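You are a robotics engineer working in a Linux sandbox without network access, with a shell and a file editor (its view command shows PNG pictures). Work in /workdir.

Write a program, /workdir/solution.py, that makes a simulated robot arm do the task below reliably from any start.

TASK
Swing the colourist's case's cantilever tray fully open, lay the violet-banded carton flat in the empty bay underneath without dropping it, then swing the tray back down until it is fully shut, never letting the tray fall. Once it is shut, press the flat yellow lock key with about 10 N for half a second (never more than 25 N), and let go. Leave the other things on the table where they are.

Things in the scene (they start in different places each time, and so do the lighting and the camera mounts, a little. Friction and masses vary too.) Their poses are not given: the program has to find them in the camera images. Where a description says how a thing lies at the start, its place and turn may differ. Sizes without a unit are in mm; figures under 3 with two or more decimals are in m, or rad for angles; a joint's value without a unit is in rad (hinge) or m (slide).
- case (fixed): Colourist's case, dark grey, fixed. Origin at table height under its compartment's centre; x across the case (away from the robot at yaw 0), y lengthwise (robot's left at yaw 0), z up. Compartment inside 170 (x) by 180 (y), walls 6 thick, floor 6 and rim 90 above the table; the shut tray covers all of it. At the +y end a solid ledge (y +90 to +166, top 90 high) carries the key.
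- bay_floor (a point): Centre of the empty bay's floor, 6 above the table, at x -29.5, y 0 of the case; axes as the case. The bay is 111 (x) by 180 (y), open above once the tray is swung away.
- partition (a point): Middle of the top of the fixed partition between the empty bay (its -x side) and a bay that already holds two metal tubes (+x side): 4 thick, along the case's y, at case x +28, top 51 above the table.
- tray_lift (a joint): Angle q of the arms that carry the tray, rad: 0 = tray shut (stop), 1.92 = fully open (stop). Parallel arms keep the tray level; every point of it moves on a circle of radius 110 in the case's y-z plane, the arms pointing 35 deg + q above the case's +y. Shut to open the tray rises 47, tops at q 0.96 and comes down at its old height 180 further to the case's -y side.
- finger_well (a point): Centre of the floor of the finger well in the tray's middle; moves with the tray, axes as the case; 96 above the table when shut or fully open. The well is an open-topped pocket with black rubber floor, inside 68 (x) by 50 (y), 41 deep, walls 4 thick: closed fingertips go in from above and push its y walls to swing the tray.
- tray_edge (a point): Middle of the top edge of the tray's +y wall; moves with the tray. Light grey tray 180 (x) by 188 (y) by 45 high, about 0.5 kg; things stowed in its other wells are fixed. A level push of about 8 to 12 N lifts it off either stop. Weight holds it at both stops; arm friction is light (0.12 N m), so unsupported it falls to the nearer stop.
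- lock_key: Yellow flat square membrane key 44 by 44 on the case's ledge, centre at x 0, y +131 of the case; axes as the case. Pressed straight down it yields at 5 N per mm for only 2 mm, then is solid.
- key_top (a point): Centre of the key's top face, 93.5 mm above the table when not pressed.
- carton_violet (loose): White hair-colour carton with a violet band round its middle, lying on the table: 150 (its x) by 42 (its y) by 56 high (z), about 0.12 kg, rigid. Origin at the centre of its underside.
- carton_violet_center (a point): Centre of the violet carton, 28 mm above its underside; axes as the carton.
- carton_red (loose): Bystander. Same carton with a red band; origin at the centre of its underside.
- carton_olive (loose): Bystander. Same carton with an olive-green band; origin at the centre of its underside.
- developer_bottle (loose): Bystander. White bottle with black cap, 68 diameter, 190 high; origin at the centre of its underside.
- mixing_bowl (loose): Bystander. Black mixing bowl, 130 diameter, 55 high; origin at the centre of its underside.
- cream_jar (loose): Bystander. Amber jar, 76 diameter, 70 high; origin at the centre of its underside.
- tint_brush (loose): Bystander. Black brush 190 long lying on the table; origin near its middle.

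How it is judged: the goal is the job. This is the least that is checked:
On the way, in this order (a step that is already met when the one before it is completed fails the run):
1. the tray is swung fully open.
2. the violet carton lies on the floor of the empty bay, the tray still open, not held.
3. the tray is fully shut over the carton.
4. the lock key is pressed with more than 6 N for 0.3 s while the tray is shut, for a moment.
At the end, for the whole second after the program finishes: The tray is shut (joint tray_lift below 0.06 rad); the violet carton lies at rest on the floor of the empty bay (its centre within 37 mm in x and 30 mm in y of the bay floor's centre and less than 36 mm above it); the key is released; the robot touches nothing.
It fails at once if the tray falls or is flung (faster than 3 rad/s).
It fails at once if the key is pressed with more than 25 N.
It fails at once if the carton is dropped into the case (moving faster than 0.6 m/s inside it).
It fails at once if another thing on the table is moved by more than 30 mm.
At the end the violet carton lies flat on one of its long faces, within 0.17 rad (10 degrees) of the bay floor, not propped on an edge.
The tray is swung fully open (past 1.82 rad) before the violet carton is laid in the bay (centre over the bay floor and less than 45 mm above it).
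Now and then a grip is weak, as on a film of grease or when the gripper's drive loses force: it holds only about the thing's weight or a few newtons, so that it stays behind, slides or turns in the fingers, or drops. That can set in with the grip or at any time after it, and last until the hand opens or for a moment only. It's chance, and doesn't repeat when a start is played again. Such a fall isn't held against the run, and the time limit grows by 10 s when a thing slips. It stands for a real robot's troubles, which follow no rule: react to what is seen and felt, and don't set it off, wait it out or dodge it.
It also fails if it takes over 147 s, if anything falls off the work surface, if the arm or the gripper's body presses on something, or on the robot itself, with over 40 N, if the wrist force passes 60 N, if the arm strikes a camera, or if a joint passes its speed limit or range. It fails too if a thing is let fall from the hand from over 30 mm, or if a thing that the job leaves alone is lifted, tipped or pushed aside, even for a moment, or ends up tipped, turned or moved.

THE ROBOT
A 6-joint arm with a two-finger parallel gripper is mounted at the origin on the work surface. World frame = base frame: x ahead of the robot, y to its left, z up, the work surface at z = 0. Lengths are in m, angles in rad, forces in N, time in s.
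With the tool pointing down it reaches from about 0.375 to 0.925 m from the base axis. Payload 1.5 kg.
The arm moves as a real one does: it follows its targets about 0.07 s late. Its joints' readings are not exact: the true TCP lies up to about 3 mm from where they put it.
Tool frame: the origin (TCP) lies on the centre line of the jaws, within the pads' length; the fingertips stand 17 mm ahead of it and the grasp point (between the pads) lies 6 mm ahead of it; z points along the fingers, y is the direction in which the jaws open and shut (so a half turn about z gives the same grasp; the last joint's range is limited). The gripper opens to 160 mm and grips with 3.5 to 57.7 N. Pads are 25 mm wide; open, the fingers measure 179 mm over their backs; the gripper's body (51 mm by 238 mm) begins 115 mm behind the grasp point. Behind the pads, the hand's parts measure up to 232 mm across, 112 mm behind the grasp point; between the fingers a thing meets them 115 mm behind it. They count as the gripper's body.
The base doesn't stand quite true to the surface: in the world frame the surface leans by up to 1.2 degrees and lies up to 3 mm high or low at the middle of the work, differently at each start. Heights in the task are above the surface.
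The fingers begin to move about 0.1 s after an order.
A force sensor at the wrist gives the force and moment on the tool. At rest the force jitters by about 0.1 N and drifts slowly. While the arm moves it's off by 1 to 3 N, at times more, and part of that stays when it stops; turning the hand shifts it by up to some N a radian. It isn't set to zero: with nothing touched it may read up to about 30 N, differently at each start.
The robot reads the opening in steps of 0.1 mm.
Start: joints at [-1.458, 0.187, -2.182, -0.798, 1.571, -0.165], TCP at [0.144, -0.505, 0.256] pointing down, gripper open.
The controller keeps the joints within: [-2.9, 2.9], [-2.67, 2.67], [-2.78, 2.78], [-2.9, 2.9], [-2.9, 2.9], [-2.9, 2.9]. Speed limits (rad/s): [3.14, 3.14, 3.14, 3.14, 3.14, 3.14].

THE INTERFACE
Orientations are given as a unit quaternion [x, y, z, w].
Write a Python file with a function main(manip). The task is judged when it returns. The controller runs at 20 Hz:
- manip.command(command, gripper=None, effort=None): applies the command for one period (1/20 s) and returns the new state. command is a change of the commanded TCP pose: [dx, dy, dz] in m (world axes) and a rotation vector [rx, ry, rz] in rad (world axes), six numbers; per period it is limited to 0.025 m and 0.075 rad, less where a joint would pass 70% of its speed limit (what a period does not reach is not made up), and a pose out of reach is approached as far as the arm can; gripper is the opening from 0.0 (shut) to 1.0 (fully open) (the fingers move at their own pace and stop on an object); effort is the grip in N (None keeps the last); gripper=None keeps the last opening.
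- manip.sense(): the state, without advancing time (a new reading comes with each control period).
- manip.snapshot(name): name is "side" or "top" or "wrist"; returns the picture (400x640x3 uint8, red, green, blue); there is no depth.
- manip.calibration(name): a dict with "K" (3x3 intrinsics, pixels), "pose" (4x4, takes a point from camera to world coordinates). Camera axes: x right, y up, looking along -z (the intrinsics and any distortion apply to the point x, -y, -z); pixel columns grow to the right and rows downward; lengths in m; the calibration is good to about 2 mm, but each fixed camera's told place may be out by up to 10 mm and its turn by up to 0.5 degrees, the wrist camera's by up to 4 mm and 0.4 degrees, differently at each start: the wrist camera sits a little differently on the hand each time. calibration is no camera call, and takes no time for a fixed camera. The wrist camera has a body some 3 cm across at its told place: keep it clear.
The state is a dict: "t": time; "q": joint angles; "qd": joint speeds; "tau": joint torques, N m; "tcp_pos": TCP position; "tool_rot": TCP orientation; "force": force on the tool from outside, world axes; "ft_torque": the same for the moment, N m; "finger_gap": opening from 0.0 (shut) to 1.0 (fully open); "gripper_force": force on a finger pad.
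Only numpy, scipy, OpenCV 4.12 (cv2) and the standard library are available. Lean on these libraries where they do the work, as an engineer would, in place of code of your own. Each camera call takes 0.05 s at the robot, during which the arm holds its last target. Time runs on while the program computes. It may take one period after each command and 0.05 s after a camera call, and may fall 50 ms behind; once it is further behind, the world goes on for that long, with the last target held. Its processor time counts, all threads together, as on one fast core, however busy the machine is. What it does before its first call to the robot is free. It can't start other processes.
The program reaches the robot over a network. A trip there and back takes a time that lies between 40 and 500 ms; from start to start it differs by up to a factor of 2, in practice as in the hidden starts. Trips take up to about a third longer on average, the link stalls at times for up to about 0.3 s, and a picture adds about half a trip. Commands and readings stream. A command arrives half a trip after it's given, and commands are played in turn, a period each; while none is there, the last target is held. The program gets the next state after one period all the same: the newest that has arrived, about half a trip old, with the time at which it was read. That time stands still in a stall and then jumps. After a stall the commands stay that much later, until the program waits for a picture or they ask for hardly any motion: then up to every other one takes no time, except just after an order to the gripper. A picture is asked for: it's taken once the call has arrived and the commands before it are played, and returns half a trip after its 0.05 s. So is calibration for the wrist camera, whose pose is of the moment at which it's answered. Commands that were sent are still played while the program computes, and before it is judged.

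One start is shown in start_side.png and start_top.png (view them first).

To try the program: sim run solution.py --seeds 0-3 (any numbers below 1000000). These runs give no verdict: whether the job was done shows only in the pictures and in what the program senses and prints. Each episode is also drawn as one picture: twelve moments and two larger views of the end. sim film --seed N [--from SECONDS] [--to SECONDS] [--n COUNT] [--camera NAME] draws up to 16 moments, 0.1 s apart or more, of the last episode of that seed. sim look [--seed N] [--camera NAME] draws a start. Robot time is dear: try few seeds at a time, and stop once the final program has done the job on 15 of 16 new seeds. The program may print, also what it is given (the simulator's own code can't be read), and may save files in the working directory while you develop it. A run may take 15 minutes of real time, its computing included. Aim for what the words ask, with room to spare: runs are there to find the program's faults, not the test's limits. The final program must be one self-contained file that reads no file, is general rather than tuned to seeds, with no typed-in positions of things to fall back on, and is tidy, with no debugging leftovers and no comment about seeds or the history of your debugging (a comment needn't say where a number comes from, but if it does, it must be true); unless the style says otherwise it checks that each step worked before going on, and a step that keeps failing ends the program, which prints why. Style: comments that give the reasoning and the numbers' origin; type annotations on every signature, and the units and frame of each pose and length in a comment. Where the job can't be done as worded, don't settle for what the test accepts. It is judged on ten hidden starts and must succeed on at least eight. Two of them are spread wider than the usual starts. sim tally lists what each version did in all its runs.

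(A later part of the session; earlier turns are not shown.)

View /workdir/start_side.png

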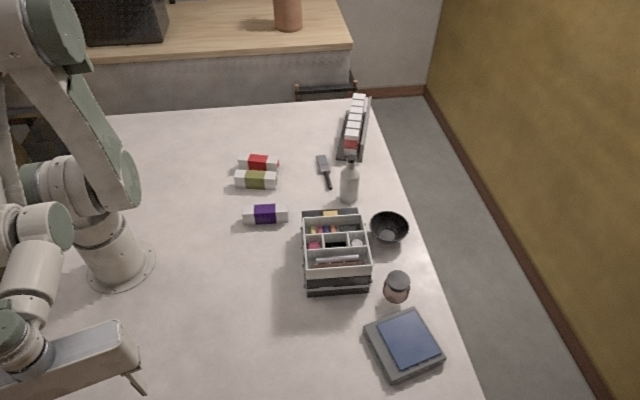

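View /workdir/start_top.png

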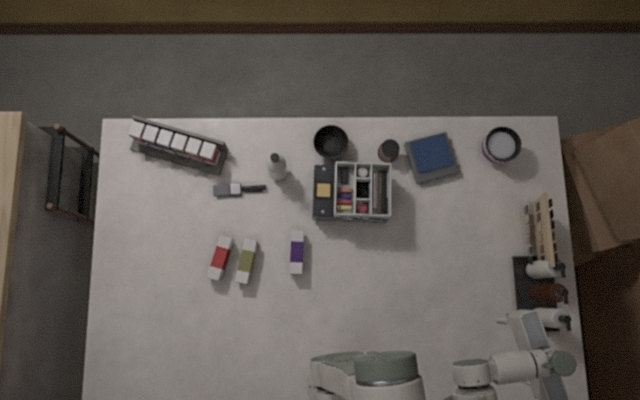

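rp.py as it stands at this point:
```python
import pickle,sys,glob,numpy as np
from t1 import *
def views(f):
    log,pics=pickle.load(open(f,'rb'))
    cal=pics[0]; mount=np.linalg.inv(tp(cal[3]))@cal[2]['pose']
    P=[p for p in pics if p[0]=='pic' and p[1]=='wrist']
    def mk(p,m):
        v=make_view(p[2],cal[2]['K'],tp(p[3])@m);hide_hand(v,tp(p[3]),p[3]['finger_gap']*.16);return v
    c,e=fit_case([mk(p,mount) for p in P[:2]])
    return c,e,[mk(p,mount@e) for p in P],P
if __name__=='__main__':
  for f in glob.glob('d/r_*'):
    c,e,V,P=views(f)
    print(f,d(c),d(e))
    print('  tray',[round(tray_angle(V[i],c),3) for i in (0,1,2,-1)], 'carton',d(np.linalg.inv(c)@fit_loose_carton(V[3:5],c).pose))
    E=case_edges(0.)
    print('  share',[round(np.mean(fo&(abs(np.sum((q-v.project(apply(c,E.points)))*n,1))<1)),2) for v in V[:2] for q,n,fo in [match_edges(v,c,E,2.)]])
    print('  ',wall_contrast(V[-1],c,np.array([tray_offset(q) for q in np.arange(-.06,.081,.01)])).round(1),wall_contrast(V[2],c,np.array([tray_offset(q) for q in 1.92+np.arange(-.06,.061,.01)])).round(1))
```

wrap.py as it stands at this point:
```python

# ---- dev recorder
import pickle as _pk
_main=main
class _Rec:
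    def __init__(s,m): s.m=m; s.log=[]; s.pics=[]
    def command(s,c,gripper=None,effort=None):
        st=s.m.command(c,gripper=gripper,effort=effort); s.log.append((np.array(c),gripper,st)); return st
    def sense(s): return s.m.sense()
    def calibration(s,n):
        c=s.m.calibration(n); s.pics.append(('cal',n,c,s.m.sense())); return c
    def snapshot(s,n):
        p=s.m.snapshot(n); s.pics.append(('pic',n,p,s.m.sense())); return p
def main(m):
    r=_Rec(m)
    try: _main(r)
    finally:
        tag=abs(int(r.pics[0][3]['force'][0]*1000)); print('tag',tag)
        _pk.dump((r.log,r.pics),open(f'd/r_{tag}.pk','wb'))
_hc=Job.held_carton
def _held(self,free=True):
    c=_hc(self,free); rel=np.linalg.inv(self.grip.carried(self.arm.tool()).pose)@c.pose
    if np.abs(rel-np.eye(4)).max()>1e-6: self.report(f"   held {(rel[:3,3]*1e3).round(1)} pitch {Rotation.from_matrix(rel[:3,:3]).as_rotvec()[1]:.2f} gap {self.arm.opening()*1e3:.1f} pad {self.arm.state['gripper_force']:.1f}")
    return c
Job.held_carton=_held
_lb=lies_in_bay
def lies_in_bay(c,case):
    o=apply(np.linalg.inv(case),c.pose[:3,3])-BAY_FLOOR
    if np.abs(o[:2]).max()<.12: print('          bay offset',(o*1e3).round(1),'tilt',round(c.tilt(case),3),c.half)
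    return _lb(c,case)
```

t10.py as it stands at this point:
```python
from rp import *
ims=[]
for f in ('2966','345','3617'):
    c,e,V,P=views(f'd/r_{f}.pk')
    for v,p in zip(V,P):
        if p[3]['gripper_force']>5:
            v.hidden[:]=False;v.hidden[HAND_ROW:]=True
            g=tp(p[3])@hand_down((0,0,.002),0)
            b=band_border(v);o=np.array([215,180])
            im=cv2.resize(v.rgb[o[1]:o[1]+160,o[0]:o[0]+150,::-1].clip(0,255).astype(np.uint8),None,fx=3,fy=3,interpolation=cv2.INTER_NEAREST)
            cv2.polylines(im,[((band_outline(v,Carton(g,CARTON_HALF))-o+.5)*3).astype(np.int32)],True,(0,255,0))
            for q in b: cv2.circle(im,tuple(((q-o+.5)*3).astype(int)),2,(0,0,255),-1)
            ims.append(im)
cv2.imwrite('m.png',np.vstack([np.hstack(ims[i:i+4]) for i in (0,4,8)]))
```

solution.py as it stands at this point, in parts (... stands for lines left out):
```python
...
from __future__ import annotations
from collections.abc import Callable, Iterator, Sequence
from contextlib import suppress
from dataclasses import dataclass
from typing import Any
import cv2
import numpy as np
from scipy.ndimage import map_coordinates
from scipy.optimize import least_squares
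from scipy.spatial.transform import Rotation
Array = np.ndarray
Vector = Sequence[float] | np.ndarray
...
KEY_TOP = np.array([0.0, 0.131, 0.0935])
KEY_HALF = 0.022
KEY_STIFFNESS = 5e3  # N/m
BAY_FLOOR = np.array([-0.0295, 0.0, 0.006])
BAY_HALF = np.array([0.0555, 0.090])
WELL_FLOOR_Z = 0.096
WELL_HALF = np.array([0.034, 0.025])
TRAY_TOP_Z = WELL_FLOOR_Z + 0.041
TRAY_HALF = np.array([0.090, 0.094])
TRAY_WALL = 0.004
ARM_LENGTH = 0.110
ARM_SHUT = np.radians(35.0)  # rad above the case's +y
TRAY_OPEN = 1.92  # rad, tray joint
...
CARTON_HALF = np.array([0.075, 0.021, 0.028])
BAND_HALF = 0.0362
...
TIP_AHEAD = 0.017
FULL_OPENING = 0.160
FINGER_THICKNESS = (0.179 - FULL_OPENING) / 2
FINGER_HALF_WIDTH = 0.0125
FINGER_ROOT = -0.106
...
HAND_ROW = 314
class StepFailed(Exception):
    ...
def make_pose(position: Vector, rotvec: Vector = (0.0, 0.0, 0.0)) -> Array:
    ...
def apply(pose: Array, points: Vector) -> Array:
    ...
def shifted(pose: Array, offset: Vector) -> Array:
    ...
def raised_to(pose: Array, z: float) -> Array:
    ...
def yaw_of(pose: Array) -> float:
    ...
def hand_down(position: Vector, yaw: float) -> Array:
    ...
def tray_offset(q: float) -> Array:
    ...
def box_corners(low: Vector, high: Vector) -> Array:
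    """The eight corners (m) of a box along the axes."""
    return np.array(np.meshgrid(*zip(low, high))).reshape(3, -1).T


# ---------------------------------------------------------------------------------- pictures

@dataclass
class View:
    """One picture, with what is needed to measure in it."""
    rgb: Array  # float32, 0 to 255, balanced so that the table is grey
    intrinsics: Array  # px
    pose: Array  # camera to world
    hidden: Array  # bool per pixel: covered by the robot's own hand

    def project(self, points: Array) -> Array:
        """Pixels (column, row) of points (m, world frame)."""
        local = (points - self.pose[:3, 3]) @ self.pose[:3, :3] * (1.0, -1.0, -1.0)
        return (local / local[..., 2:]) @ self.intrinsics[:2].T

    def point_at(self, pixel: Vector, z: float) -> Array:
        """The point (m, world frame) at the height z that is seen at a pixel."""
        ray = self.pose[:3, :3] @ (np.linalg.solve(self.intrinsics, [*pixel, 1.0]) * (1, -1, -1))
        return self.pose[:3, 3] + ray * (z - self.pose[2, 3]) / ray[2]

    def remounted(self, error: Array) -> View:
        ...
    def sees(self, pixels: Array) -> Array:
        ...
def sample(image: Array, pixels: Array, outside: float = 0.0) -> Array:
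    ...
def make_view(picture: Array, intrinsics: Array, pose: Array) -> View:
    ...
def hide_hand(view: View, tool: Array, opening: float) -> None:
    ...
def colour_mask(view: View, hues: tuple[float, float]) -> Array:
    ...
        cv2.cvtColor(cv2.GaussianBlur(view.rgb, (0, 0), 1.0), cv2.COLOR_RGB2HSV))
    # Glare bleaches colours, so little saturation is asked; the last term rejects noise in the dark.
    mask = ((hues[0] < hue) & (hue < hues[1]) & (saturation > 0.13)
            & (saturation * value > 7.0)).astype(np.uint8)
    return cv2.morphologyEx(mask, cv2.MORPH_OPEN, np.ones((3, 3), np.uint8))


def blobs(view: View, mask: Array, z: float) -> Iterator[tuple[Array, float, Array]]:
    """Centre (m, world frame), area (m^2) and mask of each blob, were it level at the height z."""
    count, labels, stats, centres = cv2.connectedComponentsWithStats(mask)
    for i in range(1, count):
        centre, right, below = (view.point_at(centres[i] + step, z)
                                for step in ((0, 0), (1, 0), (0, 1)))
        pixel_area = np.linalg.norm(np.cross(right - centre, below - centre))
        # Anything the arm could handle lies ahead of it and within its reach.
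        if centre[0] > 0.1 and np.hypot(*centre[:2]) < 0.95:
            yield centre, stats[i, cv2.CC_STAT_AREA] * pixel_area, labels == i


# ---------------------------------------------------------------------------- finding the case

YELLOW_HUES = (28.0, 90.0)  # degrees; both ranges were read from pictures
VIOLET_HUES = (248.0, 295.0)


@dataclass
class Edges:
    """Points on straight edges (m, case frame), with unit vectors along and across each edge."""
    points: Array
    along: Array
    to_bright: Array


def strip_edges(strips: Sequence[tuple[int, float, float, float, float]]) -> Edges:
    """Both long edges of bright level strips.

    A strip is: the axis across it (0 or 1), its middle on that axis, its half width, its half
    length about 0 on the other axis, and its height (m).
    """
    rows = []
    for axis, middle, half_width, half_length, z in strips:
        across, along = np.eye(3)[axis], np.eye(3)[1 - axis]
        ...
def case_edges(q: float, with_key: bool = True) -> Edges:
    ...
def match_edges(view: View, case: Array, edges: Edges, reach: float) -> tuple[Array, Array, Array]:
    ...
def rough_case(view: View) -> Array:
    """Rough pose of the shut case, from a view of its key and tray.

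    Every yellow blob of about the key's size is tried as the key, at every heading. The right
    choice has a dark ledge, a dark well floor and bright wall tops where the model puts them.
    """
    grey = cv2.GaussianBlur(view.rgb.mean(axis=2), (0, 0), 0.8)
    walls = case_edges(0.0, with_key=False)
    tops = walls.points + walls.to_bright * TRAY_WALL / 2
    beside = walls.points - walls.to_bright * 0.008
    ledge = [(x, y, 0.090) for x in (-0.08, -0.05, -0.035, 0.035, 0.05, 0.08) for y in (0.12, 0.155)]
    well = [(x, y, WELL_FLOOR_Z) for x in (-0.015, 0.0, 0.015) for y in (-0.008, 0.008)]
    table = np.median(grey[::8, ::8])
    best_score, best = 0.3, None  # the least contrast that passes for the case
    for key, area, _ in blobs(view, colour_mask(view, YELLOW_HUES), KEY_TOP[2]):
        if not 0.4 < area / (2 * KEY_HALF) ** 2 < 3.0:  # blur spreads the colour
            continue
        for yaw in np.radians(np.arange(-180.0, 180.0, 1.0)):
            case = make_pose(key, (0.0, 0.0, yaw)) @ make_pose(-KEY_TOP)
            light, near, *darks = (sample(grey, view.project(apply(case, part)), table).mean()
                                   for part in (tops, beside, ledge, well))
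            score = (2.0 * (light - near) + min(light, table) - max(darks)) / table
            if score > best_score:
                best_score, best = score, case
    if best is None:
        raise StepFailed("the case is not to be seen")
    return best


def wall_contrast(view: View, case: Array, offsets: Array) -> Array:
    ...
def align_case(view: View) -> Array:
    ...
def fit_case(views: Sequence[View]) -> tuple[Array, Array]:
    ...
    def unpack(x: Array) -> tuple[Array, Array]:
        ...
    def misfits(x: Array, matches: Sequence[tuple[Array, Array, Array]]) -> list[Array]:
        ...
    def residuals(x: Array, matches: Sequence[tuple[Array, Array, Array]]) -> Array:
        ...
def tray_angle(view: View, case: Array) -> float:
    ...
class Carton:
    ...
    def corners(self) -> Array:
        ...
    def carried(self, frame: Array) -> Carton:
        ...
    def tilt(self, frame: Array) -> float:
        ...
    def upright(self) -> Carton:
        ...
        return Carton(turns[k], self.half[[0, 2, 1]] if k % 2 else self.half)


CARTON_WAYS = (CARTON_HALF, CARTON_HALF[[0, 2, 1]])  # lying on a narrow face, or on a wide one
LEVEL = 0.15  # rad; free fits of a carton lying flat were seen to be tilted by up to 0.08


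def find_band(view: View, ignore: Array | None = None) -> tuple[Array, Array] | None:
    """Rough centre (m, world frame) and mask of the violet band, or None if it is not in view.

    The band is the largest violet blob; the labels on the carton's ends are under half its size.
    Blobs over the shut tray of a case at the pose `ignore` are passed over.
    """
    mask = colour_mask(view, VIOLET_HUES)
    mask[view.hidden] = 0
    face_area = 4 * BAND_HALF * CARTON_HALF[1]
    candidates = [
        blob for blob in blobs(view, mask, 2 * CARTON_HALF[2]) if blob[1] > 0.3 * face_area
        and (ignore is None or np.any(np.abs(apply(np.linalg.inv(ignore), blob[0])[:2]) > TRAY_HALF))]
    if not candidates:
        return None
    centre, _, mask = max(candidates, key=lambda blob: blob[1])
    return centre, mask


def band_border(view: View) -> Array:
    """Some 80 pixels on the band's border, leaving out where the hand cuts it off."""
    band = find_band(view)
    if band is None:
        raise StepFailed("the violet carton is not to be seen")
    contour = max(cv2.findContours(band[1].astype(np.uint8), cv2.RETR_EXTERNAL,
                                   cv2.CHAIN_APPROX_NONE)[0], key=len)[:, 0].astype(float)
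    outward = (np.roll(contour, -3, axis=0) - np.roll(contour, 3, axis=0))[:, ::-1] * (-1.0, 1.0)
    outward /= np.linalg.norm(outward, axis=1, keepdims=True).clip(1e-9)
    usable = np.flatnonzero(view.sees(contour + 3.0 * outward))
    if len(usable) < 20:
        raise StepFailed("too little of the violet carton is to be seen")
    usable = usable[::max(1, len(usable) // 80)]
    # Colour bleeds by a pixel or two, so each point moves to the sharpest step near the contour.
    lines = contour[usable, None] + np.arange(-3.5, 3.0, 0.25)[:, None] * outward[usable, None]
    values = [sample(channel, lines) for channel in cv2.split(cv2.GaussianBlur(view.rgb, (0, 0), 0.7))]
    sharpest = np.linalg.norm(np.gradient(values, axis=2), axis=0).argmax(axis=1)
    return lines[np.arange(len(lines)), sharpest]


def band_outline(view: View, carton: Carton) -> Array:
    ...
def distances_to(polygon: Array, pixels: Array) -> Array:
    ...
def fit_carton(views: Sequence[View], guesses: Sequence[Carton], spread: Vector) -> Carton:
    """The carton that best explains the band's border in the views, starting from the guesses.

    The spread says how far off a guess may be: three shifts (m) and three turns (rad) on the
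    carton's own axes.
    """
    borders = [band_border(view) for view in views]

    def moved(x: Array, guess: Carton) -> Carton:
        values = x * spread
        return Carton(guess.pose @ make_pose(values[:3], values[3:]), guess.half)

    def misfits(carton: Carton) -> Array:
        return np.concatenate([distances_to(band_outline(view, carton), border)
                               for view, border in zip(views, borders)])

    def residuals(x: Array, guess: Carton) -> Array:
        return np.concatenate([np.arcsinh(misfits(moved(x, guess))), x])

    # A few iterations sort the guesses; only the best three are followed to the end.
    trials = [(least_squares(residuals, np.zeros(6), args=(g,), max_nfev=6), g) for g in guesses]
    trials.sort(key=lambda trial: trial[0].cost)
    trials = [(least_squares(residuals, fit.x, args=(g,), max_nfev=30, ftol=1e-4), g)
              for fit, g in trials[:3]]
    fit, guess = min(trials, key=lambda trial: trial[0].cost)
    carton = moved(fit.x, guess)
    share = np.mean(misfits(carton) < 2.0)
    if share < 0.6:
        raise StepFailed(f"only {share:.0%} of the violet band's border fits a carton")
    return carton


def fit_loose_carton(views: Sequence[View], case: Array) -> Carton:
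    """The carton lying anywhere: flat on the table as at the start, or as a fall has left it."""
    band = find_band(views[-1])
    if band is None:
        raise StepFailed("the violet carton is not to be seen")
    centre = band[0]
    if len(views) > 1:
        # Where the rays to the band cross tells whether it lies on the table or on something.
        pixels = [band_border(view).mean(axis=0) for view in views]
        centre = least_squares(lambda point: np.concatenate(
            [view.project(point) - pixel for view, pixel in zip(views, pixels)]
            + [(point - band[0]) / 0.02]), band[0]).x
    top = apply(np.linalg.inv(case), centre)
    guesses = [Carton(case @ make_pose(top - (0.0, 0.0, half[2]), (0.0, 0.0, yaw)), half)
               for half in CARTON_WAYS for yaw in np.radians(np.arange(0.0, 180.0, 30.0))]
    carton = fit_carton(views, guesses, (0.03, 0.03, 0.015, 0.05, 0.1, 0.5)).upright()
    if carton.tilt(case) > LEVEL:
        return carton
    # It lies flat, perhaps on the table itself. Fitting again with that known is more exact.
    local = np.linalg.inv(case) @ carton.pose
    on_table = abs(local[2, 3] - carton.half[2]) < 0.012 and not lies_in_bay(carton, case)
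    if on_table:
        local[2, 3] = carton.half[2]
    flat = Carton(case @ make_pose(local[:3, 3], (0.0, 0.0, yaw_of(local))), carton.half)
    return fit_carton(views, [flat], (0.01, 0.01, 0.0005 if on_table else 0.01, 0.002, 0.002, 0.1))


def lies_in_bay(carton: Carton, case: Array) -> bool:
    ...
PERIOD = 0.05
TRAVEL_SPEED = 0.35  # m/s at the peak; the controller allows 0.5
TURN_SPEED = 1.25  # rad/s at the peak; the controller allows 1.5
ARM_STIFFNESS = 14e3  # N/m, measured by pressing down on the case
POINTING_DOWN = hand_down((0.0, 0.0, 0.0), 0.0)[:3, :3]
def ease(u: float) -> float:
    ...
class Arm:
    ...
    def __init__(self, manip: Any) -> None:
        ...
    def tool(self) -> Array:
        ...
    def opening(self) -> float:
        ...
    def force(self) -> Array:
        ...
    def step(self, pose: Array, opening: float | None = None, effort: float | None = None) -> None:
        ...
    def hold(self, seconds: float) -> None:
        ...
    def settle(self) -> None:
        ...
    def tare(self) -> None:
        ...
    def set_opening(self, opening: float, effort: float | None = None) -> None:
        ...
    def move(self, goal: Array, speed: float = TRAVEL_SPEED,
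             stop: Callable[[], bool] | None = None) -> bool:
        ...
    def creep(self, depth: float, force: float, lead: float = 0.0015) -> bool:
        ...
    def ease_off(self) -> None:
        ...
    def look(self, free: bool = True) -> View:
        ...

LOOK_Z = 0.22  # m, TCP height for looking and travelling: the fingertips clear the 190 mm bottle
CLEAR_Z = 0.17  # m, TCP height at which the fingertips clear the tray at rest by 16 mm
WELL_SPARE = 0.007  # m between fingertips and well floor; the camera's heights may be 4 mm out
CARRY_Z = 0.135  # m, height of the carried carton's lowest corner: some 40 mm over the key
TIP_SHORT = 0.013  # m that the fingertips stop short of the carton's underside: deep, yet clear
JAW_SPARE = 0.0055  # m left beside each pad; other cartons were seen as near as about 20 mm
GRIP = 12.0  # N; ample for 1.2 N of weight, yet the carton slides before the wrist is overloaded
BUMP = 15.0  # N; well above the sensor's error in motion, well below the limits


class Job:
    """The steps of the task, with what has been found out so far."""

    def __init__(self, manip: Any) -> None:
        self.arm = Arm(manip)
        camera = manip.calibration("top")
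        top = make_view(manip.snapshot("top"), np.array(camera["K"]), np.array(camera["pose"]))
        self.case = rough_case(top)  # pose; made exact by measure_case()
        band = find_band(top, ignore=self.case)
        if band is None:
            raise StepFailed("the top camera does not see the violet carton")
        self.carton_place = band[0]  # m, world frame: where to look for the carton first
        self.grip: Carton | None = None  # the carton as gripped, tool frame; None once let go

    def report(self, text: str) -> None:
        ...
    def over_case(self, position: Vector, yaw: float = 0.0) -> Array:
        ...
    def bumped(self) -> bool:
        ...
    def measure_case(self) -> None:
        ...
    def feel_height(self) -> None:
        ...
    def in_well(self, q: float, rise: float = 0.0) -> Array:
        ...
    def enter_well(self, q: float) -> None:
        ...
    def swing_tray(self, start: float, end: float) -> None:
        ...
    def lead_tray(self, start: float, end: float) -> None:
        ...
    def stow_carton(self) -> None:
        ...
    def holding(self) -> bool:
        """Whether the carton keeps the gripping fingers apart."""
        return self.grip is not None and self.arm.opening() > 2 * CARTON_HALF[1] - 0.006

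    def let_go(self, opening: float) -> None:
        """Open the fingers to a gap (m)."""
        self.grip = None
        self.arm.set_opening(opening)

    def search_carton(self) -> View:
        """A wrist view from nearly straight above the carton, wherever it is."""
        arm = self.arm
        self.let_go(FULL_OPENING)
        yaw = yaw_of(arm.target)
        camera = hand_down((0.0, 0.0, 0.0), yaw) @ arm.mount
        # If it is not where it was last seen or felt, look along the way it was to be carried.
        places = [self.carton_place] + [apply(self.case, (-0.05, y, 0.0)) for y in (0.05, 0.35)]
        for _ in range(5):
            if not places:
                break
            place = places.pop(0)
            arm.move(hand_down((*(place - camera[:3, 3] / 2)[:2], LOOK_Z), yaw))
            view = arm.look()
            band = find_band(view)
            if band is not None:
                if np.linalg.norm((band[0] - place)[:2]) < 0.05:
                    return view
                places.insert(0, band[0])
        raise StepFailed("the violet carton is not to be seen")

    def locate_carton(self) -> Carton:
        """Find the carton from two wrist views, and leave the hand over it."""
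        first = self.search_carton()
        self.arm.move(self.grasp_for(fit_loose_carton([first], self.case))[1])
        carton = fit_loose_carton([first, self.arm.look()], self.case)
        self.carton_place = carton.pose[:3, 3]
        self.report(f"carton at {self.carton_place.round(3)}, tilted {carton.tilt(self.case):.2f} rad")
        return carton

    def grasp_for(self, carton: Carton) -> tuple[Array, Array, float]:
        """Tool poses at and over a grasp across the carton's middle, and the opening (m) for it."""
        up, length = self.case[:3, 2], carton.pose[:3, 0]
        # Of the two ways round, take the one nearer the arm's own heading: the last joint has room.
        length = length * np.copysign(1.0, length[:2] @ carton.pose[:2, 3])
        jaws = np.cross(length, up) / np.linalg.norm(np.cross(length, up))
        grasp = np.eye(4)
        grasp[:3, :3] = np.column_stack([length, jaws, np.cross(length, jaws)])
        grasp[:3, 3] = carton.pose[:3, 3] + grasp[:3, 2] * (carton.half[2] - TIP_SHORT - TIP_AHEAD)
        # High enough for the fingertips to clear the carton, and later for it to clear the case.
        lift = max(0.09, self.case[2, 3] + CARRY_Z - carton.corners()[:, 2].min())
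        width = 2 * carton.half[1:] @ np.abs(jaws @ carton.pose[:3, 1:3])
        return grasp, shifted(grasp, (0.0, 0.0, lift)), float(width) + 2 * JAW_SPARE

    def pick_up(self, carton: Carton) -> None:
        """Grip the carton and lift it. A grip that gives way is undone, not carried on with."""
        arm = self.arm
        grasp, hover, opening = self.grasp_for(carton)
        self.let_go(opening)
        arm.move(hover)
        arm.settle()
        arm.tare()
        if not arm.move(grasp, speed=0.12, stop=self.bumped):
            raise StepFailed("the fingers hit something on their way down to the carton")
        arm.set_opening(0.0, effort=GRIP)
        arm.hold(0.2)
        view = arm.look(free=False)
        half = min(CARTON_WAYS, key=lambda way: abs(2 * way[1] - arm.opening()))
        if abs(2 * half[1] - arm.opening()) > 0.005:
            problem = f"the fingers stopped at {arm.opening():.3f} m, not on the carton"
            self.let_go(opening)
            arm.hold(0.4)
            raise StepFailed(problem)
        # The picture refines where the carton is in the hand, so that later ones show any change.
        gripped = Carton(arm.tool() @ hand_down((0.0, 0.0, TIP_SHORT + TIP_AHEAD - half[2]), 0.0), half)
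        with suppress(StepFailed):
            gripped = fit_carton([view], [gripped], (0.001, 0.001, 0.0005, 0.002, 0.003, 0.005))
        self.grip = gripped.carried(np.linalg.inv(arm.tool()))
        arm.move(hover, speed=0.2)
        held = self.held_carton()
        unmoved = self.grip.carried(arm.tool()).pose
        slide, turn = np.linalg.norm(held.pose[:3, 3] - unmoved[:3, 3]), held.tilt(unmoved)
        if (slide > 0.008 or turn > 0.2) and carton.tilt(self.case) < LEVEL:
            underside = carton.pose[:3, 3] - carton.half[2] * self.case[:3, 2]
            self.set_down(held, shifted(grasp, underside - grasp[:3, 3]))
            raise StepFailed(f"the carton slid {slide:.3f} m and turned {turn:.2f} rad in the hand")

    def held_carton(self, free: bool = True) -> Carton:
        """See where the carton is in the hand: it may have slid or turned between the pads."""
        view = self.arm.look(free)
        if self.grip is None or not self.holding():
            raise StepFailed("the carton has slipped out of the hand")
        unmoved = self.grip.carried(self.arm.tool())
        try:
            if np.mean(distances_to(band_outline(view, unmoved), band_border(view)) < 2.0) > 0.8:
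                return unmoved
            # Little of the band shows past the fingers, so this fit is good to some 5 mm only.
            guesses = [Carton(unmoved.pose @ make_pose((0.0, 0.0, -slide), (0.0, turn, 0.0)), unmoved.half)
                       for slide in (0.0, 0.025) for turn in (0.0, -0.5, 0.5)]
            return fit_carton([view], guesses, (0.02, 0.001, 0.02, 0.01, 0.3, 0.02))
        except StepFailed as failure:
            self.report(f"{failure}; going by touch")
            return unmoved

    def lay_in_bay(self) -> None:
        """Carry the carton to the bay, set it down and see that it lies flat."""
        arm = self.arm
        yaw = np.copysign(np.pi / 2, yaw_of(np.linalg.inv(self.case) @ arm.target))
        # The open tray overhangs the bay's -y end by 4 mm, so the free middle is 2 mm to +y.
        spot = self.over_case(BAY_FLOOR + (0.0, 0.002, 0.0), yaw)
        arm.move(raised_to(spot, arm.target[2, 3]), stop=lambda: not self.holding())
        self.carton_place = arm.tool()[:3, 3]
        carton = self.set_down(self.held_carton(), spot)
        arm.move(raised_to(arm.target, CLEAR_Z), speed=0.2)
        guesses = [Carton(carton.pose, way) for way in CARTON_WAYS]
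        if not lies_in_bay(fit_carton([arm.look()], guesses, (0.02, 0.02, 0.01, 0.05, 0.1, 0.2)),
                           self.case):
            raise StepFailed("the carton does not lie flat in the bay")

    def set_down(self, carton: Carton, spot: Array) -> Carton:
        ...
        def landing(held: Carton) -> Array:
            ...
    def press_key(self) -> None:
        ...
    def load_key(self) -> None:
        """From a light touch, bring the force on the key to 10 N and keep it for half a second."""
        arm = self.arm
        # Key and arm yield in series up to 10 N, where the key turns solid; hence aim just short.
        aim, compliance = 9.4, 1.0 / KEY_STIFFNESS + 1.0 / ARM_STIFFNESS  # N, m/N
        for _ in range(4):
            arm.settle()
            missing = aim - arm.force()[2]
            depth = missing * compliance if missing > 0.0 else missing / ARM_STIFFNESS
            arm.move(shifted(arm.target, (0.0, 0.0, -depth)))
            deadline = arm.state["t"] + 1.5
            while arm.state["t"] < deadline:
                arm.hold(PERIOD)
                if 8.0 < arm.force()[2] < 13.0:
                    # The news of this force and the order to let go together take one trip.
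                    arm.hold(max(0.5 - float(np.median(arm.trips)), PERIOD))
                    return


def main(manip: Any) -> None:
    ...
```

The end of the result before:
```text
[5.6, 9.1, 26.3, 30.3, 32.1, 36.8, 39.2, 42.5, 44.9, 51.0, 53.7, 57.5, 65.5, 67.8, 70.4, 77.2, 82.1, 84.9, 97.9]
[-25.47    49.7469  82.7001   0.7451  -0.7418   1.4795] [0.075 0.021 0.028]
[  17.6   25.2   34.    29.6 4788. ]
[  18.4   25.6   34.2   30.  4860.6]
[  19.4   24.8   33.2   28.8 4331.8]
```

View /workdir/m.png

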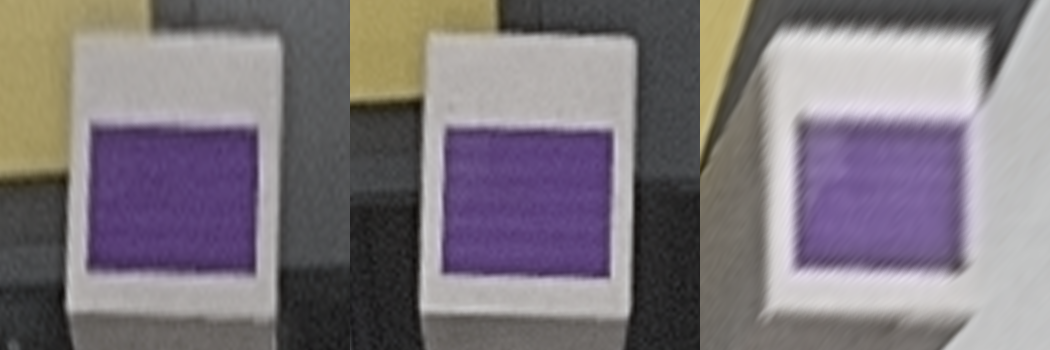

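```bash
cd /workdir; cp solution.py v1.py; python3 - <<'E'
exec(open('ed.py').read())
span("def find_band(","    contour = max(cv2.findContours",'''def violet_blobs(view: View) -> list[Blob]:
    """The violet blobs that could be the band. The labels on the carton's ends may be among them."""
    mask = colour_mask(view, VIOLET_HUES)
    mask[view.hidden] = 0
    face_area = 4 * BAND_HALF * CARTON_HALF[1]
    return [blob for blob in blobs(view, mask, 2 * CARTON_HALF[2]) if blob.area > 0.3 * face_area]


def largest(candidates: Sequence[Blob]) -> Blob:
    """The band among the violet blobs, when nothing is known of it: a label is a third its size."""
    if not candidates:
        raise StepFailed("the violet carton is not to be seen")
    return max(candidates, key=lambda blob: blob.area)


def band_border(view: View, centre: Array) -> Array:
    """Some 80 pixels on the border of the band expected at a centre (m, world frame).

    Where the hand cuts the band off is left out.
    """
    band = min(violet_blobs(view), default=None,
               key=lambda blob: np.linalg.norm(blob.pixel - view.project(centre)))
    if band is None:
        raise StepFailed("the violet carton is not to be seen")
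''')
rep("cv2.findContours(band[1].astype","cv2.findContours(band.mask.astype")
span("def blobs(","    count, labels",'''@dataclass
class Blob:
    """A patch of colour. Its centre and area are what they would be at an assumed height."""
    pixel: Array  # px, its middle
    mask: Array  # bool per pixel
    centre: Array  # m, world frame
    area: float  # m^2


def blobs(view: View, mask: Array, z: float) -> Iterator[Blob]:
    """The blobs of a mask, taken to lie level at the height z (m)."""
''')
rep("yield centre, stats[i, cv2.CC_STAT_AREA] * pixel_area, labels == i","yield Blob(centres[i], labels == i, centre, stats[i, cv2.CC_STAT_AREA] * pixel_area)")
rep("for key, area, _ in blobs","for key in blobs")
rep("if not 0.4 < area / (2","if not 0.4 < key.area / (2")
rep("case = make_pose(key, (0.0","case = make_pose(key.centre, (0.0")
rep("borders = [band_border(view) for view in views]","borders = [band_border(view, guesses[0].pose[:3, 3]) for view in views]")
rep("band_outline(view, unmoved), band_border(view))","band_outline(view, unmoved), band_border(view, unmoved.pose[:3, 3]))")
span("    band = find_band(views[-1])","    # It lies flat, perhaps",'''    bands = [largest(violet_blobs(view)) for view in views]
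    # Where the rays to the band cross tells whether it lies on the table or on something. The last
    # term settles the matter if there is only one ray.
    middle = least_squares(lambda point: np.concatenate(
        [view.project(point) - band.pixel for view, band in zip(views, bands)]
        + [(point - bands[0].centre) / 0.02]), bands[0].centre).x
    top = apply(np.linalg.inv(case), middle)

    def fit_from(pitches: Sequence[float]) -> Carton:
        guesses = [Carton(case @ make_pose(top, (0.0, 0.0, yaw)) @ make_pose((0, 0, 0), (0.0, pitch, 0.0))
                          @ make_pose((0.0, 0.0, -half[2])), half) for pitch in pitches
                   for half in CARTON_WAYS for yaw in np.radians(np.arange(0.0, 180.0, 30.0))]
        return fit_carton(views, guesses, (0.03, 0.03, 0.015, 0.1, 0.1, 0.5)).upright()

    carton = None
    with suppress(StepFailed):
        carton = fit_from([0.0])
    if carton is None or carton.tilt(case) > LEVEL:
        return fit_from([0.0, -0.7, 0.7])  # it leans on something, which takes a wider search
''')
span("        band = find_band(top, ignore","        self.grip: Carton",'''        # Blue and pink things in the tray blur into violet in this picture, so the tray is left out.
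        to_case = np.linalg.inv(self.case)
        band = largest([blob for blob in violet_blobs(top)
                        if np.any(np.abs(apply(to_case, blob.centre)[:2]) > TRAY_HALF)])
        self.carton_place = band.centre  # m, world frame: where to look for the carton first
''')
span("    def search_carton","    def pick_up",'''    def search_carton(self) -> View:
        """A wrist view from nearly straight above the carton, wherever it is."""
        arm = self.arm
        self.let_go(FULL_OPENING)
        yaw = yaw_of(arm.target)
        camera = (hand_down((0.0, 0.0, 0.0), yaw) @ arm.mount)[:3, 3]  # m from the TCP, world axes

        def look_at(place: Array) -> View:
            arm.move(hand_down((*(place - camera / 2)[:2], LOOK_Z), yaw))
            return arm.look()

        # If it is not where it was last seen or felt, look at the bay, then beyond the key's ledge.
        for place in (self.carton_place, apply(self.case, BAY_FLOOR), apply(self.case, 2 * KEY_TOP)):
            view = look_at(place)
            if violet_blobs(view):
                centre = largest(violet_blobs(view)).centre
                return view if np.linalg.norm((centre - place)[:2]) < 0.05 else look_at(centre)
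        raise StepFailed("the violet carton is not to be seen")

    def locate_carton(self) -> Carton:
        """Find the carton from two wrist views, and leave the hand over it."""
        first = self.search_carton()
        # One view may get a leaning carton's tilt wrong, so the hand stays upright for the second.
        hover = self.grasp_for(fit_loose_carton([first], self.case), most_tilt=0.0)[1]
        self.arm.move(hover)
        carton = fit_loose_carton([first, self.arm.look()], self.case)
        self.carton_place = carton.pose[:3, 3]
        self.report(f"carton at {self.carton_place.round(3)}, tilted {carton.tilt(self.case):.2f} rad")
        return carton

    def grasp_for(self, carton: Carton, most_tilt: float = 0.7) -> tuple[Array, Array, float]:
        """Tool poses at and over a grasp across the carton's middle, and the opening (m) for it.

        The hand leans with a propped carton, up to a tilt (rad) that keeps it off the open tray.
        """
        length = carton.pose[:3, 0]
        # Of the two ways round, take the one nearer the arm's own heading: the last joint has room.
        x, y, z = np.copysign(1.0, length[:2] @ carton.pose[:2, 3]) * length @ self.case[:3, :3]
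        tilt = np.clip(np.arcsin(z), -most_tilt, most_tilt)
        grasp = self.over_case((0.0, 0.0, 0.0), np.arctan2(y, x)) @ make_pose((0, 0, 0), (0.0, tilt, 0.0))
        grasp[:3, 3] = carton.pose[:3, 3] + grasp[:3, 2] * (carton.half[2] - TIP_SHORT - TIP_AHEAD)
        # High enough for the fingertips to clear the carton, and later for it to clear the case.
        lift = max(0.09, self.case[2, 3] + CARRY_Z - carton.corners()[:, 2].min(),
                   carton.corners()[:, 2].max() + TIP_AHEAD + 0.02 - grasp[2, 3])
        width = 2 * carton.half[1:] @ np.abs(grasp[:3, 1] @ carton.pose[:3, 1:3])
        return grasp, shifted(grasp, (0.0, 0.0, lift)), float(width) + 2 * JAW_SPARE

''')
span("        view = arm.look(free=False)\n        half","    def lay_in_bay",'''        view = arm.look(free=False)
        # A carton that leans sideways is held by two edges at first, up to 70 mm apart.
        if not LEAST_GAP < arm.opening() < min(0.072, opening - 0.002):
            problem = f"the fingers stopped at {arm.opening():.3f} m, not on the carton"
            self.let_go(opening)
            arm.hold(0.4)
            raise StepFailed(problem)
        flat = carton.tilt(self.case) < LEVEL
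        # The pads square it up, so of its pose in the hand only the part in their plane remains.
        seen = carton.carried(np.linalg.inv(arm.tool())).pose
        pitch = np.arctan(-seen[2, 0] / seen[0, 0])
        gripped = Carton(arm.tool() @ make_pose(seen[:3, 3] * (1, 0, 1), (0.0, pitch, 0.0))
                         @ hand_down((0.0, 0.0, 0.0), 0.0), carton.half)
        if flat:
            # The picture refines that pose, so that later pictures show any change.
            with suppress(StepFailed):
                gripped = fit_carton([view], [gripped], (0.001, 0.001, 0.0005, 0.002, 0.003, 0.005))
        self.grip = gripped.carried(np.linalg.inv(arm.tool()))
        before = self.grip.pose
        arm.move(hover, speed=0.2)
        held = self.held_carton()
        slide, turn = np.linalg.norm(self.grip.pose[:3, 3] - before[:3, 3]), self.grip.tilt(before)
        if flat and (slide > 0.008 or turn > 0.2):
            underside = carton.pose[:3, 3] - carton.half[2] * self.case[:3, 2]
            self.set_down(held, shifted(grasp, underside - grasp[:3, 3]))
            raise StepFailed(f"the carton slid {slide:.3f} m and turned {turn:.2f} rad in the hand")

    def held_carton(self, free: bool = True) -> Carton:
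        """See where the carton is in the hand: it may have slid or turned between the pads."""
        arm = self.arm
        view = arm.look(free)
        if self.grip is None or not self.holding():
            raise StepFailed("the carton has slipped out of the hand")
        half = min(CARTON_WAYS, key=lambda way: abs(2 * way[1] - arm.opening()))
        carton = Carton(arm.tool() @ self.grip.pose, half)
        try:
            border = band_border(view, carton.pose[:3, 3])
            if np.mean(distances_to(band_outline(view, carton), border) < 2.0) < 0.8:
                # It has moved. Little of the band shows past the fingers, so this fit is coarse.
                guesses = [Carton(carton.pose @ make_pose((0.0, 0.0, -slide), (0.0, turn, 0.0)), half)
                           for slide in (0.0, 0.025) for turn in (0.0, -0.5, 0.5)]
                carton = fit_carton([view], guesses, (0.01, 0.0003, 0.01, 0.003, 0.2, 0.005))
        except StepFailed as failure:
            self.report(f"{failure}; going by touch")
        self.grip = carton.carried(np.linalg.inv(arm.tool()))
        return carton

''')
rep("self.arm.opening() > 2 * CARTON_HALF[1] - 0.006","self.arm.opening() > LEAST_GAP")
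rep("GRIP = 12.0","LEAST_GAP = 2 * CARTON_HALF[1] - 0.006  # m; fingers that close further hold no carton\nGRIP = 12.0")
rep("the carton as gripped, tool frame; None once let go","the carton in the hand, tool frame; None once let go")
rep("hence aim just short.\n        aim, compliance = 9.4,","\n        # so too deep costs far more than too shallow. Presses came out about 1 N over their aim.\n        aim, compliance = 8.8,")
s=s.replace("where the key turns solid; \n","where the key turns solid,\n")
w=open('wrap.py').read().replace("    c=_hc(self,free); rel=np.linalg.inv(self.grip.carried(self.arm.tool()).pose)@c.pose","    g=self.grip; c=_hc(self,free); rel=np.linalg.inv(g.pose)@self.grip.pose");open('wrap.py','w').write(w)
save()
E
cat > t12.py <<'E'
from rp import *
for f,sets in (('2900',([3],[3,4],[8],[10],[8,10],[10,11],[8,9])),('16589',([3],[3,4],[8],[9],[8,9],[9,10]))):
    c,e,V,P=views(f'd/r_{f}.pk')
    for ids in sets:
        t=time.time()
        try: k=fit_loose_carton([V[i] for i in ids],c);L=np.linalg.inv(c)@k.pose;print(f,ids,(L[:3,3]*1e3).round(1),L[:3,0].round(2),L[:3,1].round(2),k.half[1],round(time.time()-t,2))
        except StepFailed as x: print(f,ids,x)
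# held views of the pitched carton
g=hand_down((0,0,.002),0)
for i in (12,13,14,15,16,17):
    T=tp(P[i][3]);k=Carton(T@g,CARTON_HALF)
    gs=[Carton(k.pose @ make_pose((0.0, 0.0, -slide), (0.0, turn, 0.0)), k.half) for slide in (0.0, 0.025) for turn in (0.0, -0.5, 0.5)]
    try: print(round(P[i][3]['t'],1),d(np.linalg.inv(k.pose)@fit_carton([V[i]],gs,(0.01, 0.0003, 0.01, 0.003, 0.2, 0.005)).pose).round(2))
    except StepFailed as x: print(x)
print(round(P[11][3]['finger_gap']*160,1))
# grasp geometry
j=Job.__new__(Job);j.case=c
k=fit_loose_carton([V[9],V[10]],c);G,H,o=j.grasp_for(k);print(G.round(2),k.pose.round(2),o,H[2,3])
seen=np.linalg.inv(G)@k.pose@make_pose((0,0,0),(0,.2,0));p=np.arctan(-seen[2,0]/seen[0,0]);print(seen.round(2),(make_pose((0,0,0),(0,p,0))@hand_down((0,0,0),0)).round(2))
E
python3 t12.py
```

```text
2900 [3] [-63.9 322.1  28.1] [ 1.   -0.09  0.  ] [0.09 1.   0.  ] 0.021 0.16
2900 [3, 4] [-64.2 321.8  28. ] [-1.    0.09 -0.  ] [-0.09 -1.    0.  ] 0.021 0.24
2900 [8] [-25.1  49.5  80.5] [-0.02  0.59  0.81] [-1.   -0.05  0.02] 0.021 0.42
2900 [10] [-26.2  49.2  80.7] [-0.03  0.58  0.81] [-1.   -0.05  0.  ] 0.021 0.48
2900 [8, 10] [-25.9  49.7  83.6] [-0.03  0.58  0.81] [-1.   -0.05  0.  ] 0.021 0.76
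2900 [10, 11] [-25.5  49.8  82.7] [-0.03  0.58  0.81] [-1.   -0.03 -0.02] 0.021 0.79
2900 [8, 9] [-25.9  49.2  84.8] [-0.03  0.57  0.82] [-1.   -0.05  0.  ] 0.021 0.72
16589 [3] [-222.   406.2   28.1] [0.99 0.17 0.  ] [-0.17  0.99  0.  ] 0.021 0.15
16589 [3, 4] [-222.2  405.9   28.2] [0.99 0.17 0.  ] [-0.17  0.99  0.  ] 0.021 0.22
16589 [8] [-122.2  172.7   80.8] [0.75 0.48 0.46] [-0.57  0.82  0.08] 0.021 0.45
16589 [9] [-131.6  177.    57.4] [0.8  0.49 0.35] [-0.6   0.71  0.37] 0.021 0.46
16589 [8, 9] only 59% of the violet band's border fits a carton
16589 [9, 10] [-132.1  177.1   59.4] [0.8  0.48 0.36] [-0.6   0.72  0.35] 0.021 0.71
56.5 [-0.94 -0.3  -7.73  0.   -0.06  0.  ]
59.3 [ 0.02  0.02 -7.97 -0.   -0.09 -0.  ]
64.3 [ 1.81 -0.02 -6.52 -0.   -0.63 -0.  ]
70.0 [-3.65  0.    2.64 -0.   -0.56 -0.  ]
74.0 [-3.83  0.01  3.61 -0.   -0.53 -0.  ]
89.4 [10.7  -0.01 11.94  0.   -0.18  0.  ]
55.5
[[ 0.84  0.42  0.33  0.44]
 [ 0.39 -0.91  0.17  0.16]
 [ 0.37 -0.01 -0.93  0.07]
 [ 0.    0.    0.    1.  ]] [[ 0.84 -0.52 -0.15  0.44]
 [ 0.39  0.78 -0.5   0.16]
 [ 0.37  0.36  0.85  0.06]
 [ 0.    0.    0.    1.  ]] 0.07110314638326515 0.19826243754151923
[[ 0.98  0.    0.2  -0.  ]
 [-0.08 -0.93  0.37 -0.  ]
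 [ 0.18 -0.38 -0.91  0.  ]
 [ 0.    0.    0.    1.  ]] [[ 0.98 -0.    0.18  0.  ]
 [ 0.   -1.   -0.    0.  ]
 [ 0.18  0.   -0.98  0.  ]
 [ 0.    0.    0.    1.  ]]
```

```bash
cd /workdir; python3 - <<'E'
w=open('wrap.py').read()
w=w.replace("    try: _main(r)\n","    try:\n        _main(r)\n")
open('wrap.py','w').write(w)
E
cat solution.py wrap.py > dev.py; . mk.sh; mk iD pick_up 'p[2]>0.09' 1 0.0003; sim run iD.py --seeds 21; sim run dev.py --seeds 22,28,31,32,38
```

```text
seed 21: ran (76.64 s, 1.17 s of it while the program computed)
  peaks (forces smoothed over 0.04 s; joint_speed as a share of its limit): {'wrist_N': 14.98, 'joint_speed': 0.46}
  printed:
       8.7 s  case at [ 0.6094 -0.0797  0.0039], heading -0.153
      16.1 s  heights corrected by -0.0008 m
      23.8 s  tray at 1.93 rad
      30.0 s  carton at [0.405 0.34  0.029], tilted 0.00 rad
      35.0 s  INJECT
              bay offset [ 1.2  1.1 28. ] tilt 0.016 [0.075 0.021 0.028]
      52.5 s  the carton lies flat in the bay
      65.0 s  tray at -0.01 rad
      74.1 s  key pressed with 9.5 N for 0.60 s
      74.9 s  done
    tag 7966
seed 21 drawn, picture: /workdir/pics/film_24_21.png
1 run
seed 22: ran (82.93 s, 1.43 s of it while the program computed)
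  peaks (forces smoothed over 0.04 s; joint_speed as a share of its limit): {'wrist_N': 18.76, 'joint_speed': 0.45}
  printed:
       9.0 s  case at [ 5.218e-01 -7.310e-02 -3.000e-04], heading 0.148
      16.8 s  heights corrected by +0.0004 m
      24.7 s  tray at 1.93 rad
      32.0 s  carton at [0.57  0.362 0.024], tilted 0.00 rad
              bay offset [ 1.2 -0.  28.9] tilt 0.03 [0.075 0.021 0.028]
      57.8 s  the carton lies flat in the bay
      70.8 s  tray at -0.00 rad
      80.2 s  key pressed with 9.2 N for 0.81 s
      81.1 s  done
    tag 5496
seed 28: ran (79.68 s, 1.48 s of it while the program computed)
  peaks (forces smoothed over 0.04 s; joint_speed as a share of its limit): {'wrist_N': 18.46, 'joint_speed': 0.46}
  printed:
       8.4 s  case at [ 4.444e-01 -1.611e-01  1.000e-04], heading -0.137
      16.1 s  heights corrected by +0.0002 m
      24.0 s  tray at 1.93 rad
      30.3 s  carton at [0.598 0.135 0.029], tilted 0.00 rad
              bay offset [ 1.6  0.1 28.5] tilt 0.023 [0.075 0.021 0.028]
      54.8 s  the carton lies flat in the bay
      67.7 s  tray at 0.01 rad
      77.1 s  key pressed with 10.1 N for 0.63 s
      77.9 s  done
    tag 12036
seed 31: ran (86.12 s, 1.54 s of it while the program computed)
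  peaks (forces smoothed over 0.04 s; joint_speed as a share of its limit): {'wrist_N': 17.87, 'joint_speed': 0.46}
  printed:
       9.4 s  case at [ 0.5353 -0.1281 -0.0006], heading -0.104
      18.3 s  heights corrected by -0.0015 m
      26.4 s  tray at 1.93 rad
      33.6 s  carton at [0.371 0.394 0.026], tilted 0.00 rad
              bay offset [ 0.7  0.3 29. ] tilt 0.062 [0.075 0.021 0.028]
      59.7 s  the carton lies flat in the bay
      72.9 s  tray at 0.01 rad
      83.5 s  key pressed with 9.3 N for 0.75 s
      84.2 s  done
    tag 13635
seed 32: ran (86.16 s, 1.59 s of it while the program computed)
  peaks (forces smoothed over 0.04 s; joint_speed as a share of its limit): {'wrist_N': 15.2, 'joint_speed': 0.45}
  printed:
       9.1 s  case at [ 0.543  -0.1613  0.0026], heading -0.066
      18.4 s  heights corrected by -0.0018 m
      26.5 s  tray at 1.92 rad
      34.1 s  carton at [0.582 0.369 0.028], tilted 0.00 rad
              bay offset [ 1.9  5.3 21.4] tilt 0.105 [0.075 0.021 0.028]
      60.7 s  the carton lies flat in the bay
      73.8 s  tray at -0.01 rad
      83.5 s  key pressed with 9.1 N for 0.66 s
      84.2 s  done
    tag 5296
seed 38: ran (70.47 s, 1.45 s of it while the program computed)
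  peaks (forces smoothed over 0.04 s; joint_speed as a share of its limit): {'wrist_N': 19.87, 'joint_speed': 0.46}
  printed:
       8.0 s  case at [ 0.466  -0.0798  0.002 ], heading 0.061
      15.0 s  heights corrected by -0.0016 m
      22.7 s  tray at 1.93 rad
      27.6 s  carton at [0.525 0.178 0.026], tilted 0.00 rad
              bay offset [ 1.4 -1.9 34.6] tilt 0.085 [0.075 0.021 0.028]
      47.6 s  the carton lies flat in the bay
      60.0 s  tray at 0.00 rad
      68.1 s  key pressed with 11.8 N for 0.60 s
      68.8 s  done
    tag 15482
seed 22 drawn, picture: /workdir/pics/film_29_22.png
seed 28 drawn, picture: /workdir/pics/film_29_28.png
seed 31 drawn, picture: /workdir/pics/film_29_31.png
seed 32 drawn, picture: /workdir/pics/film_29_32.png
seed 38 drawn, picture: /workdir/pics/film_29_38.png
5 run
```

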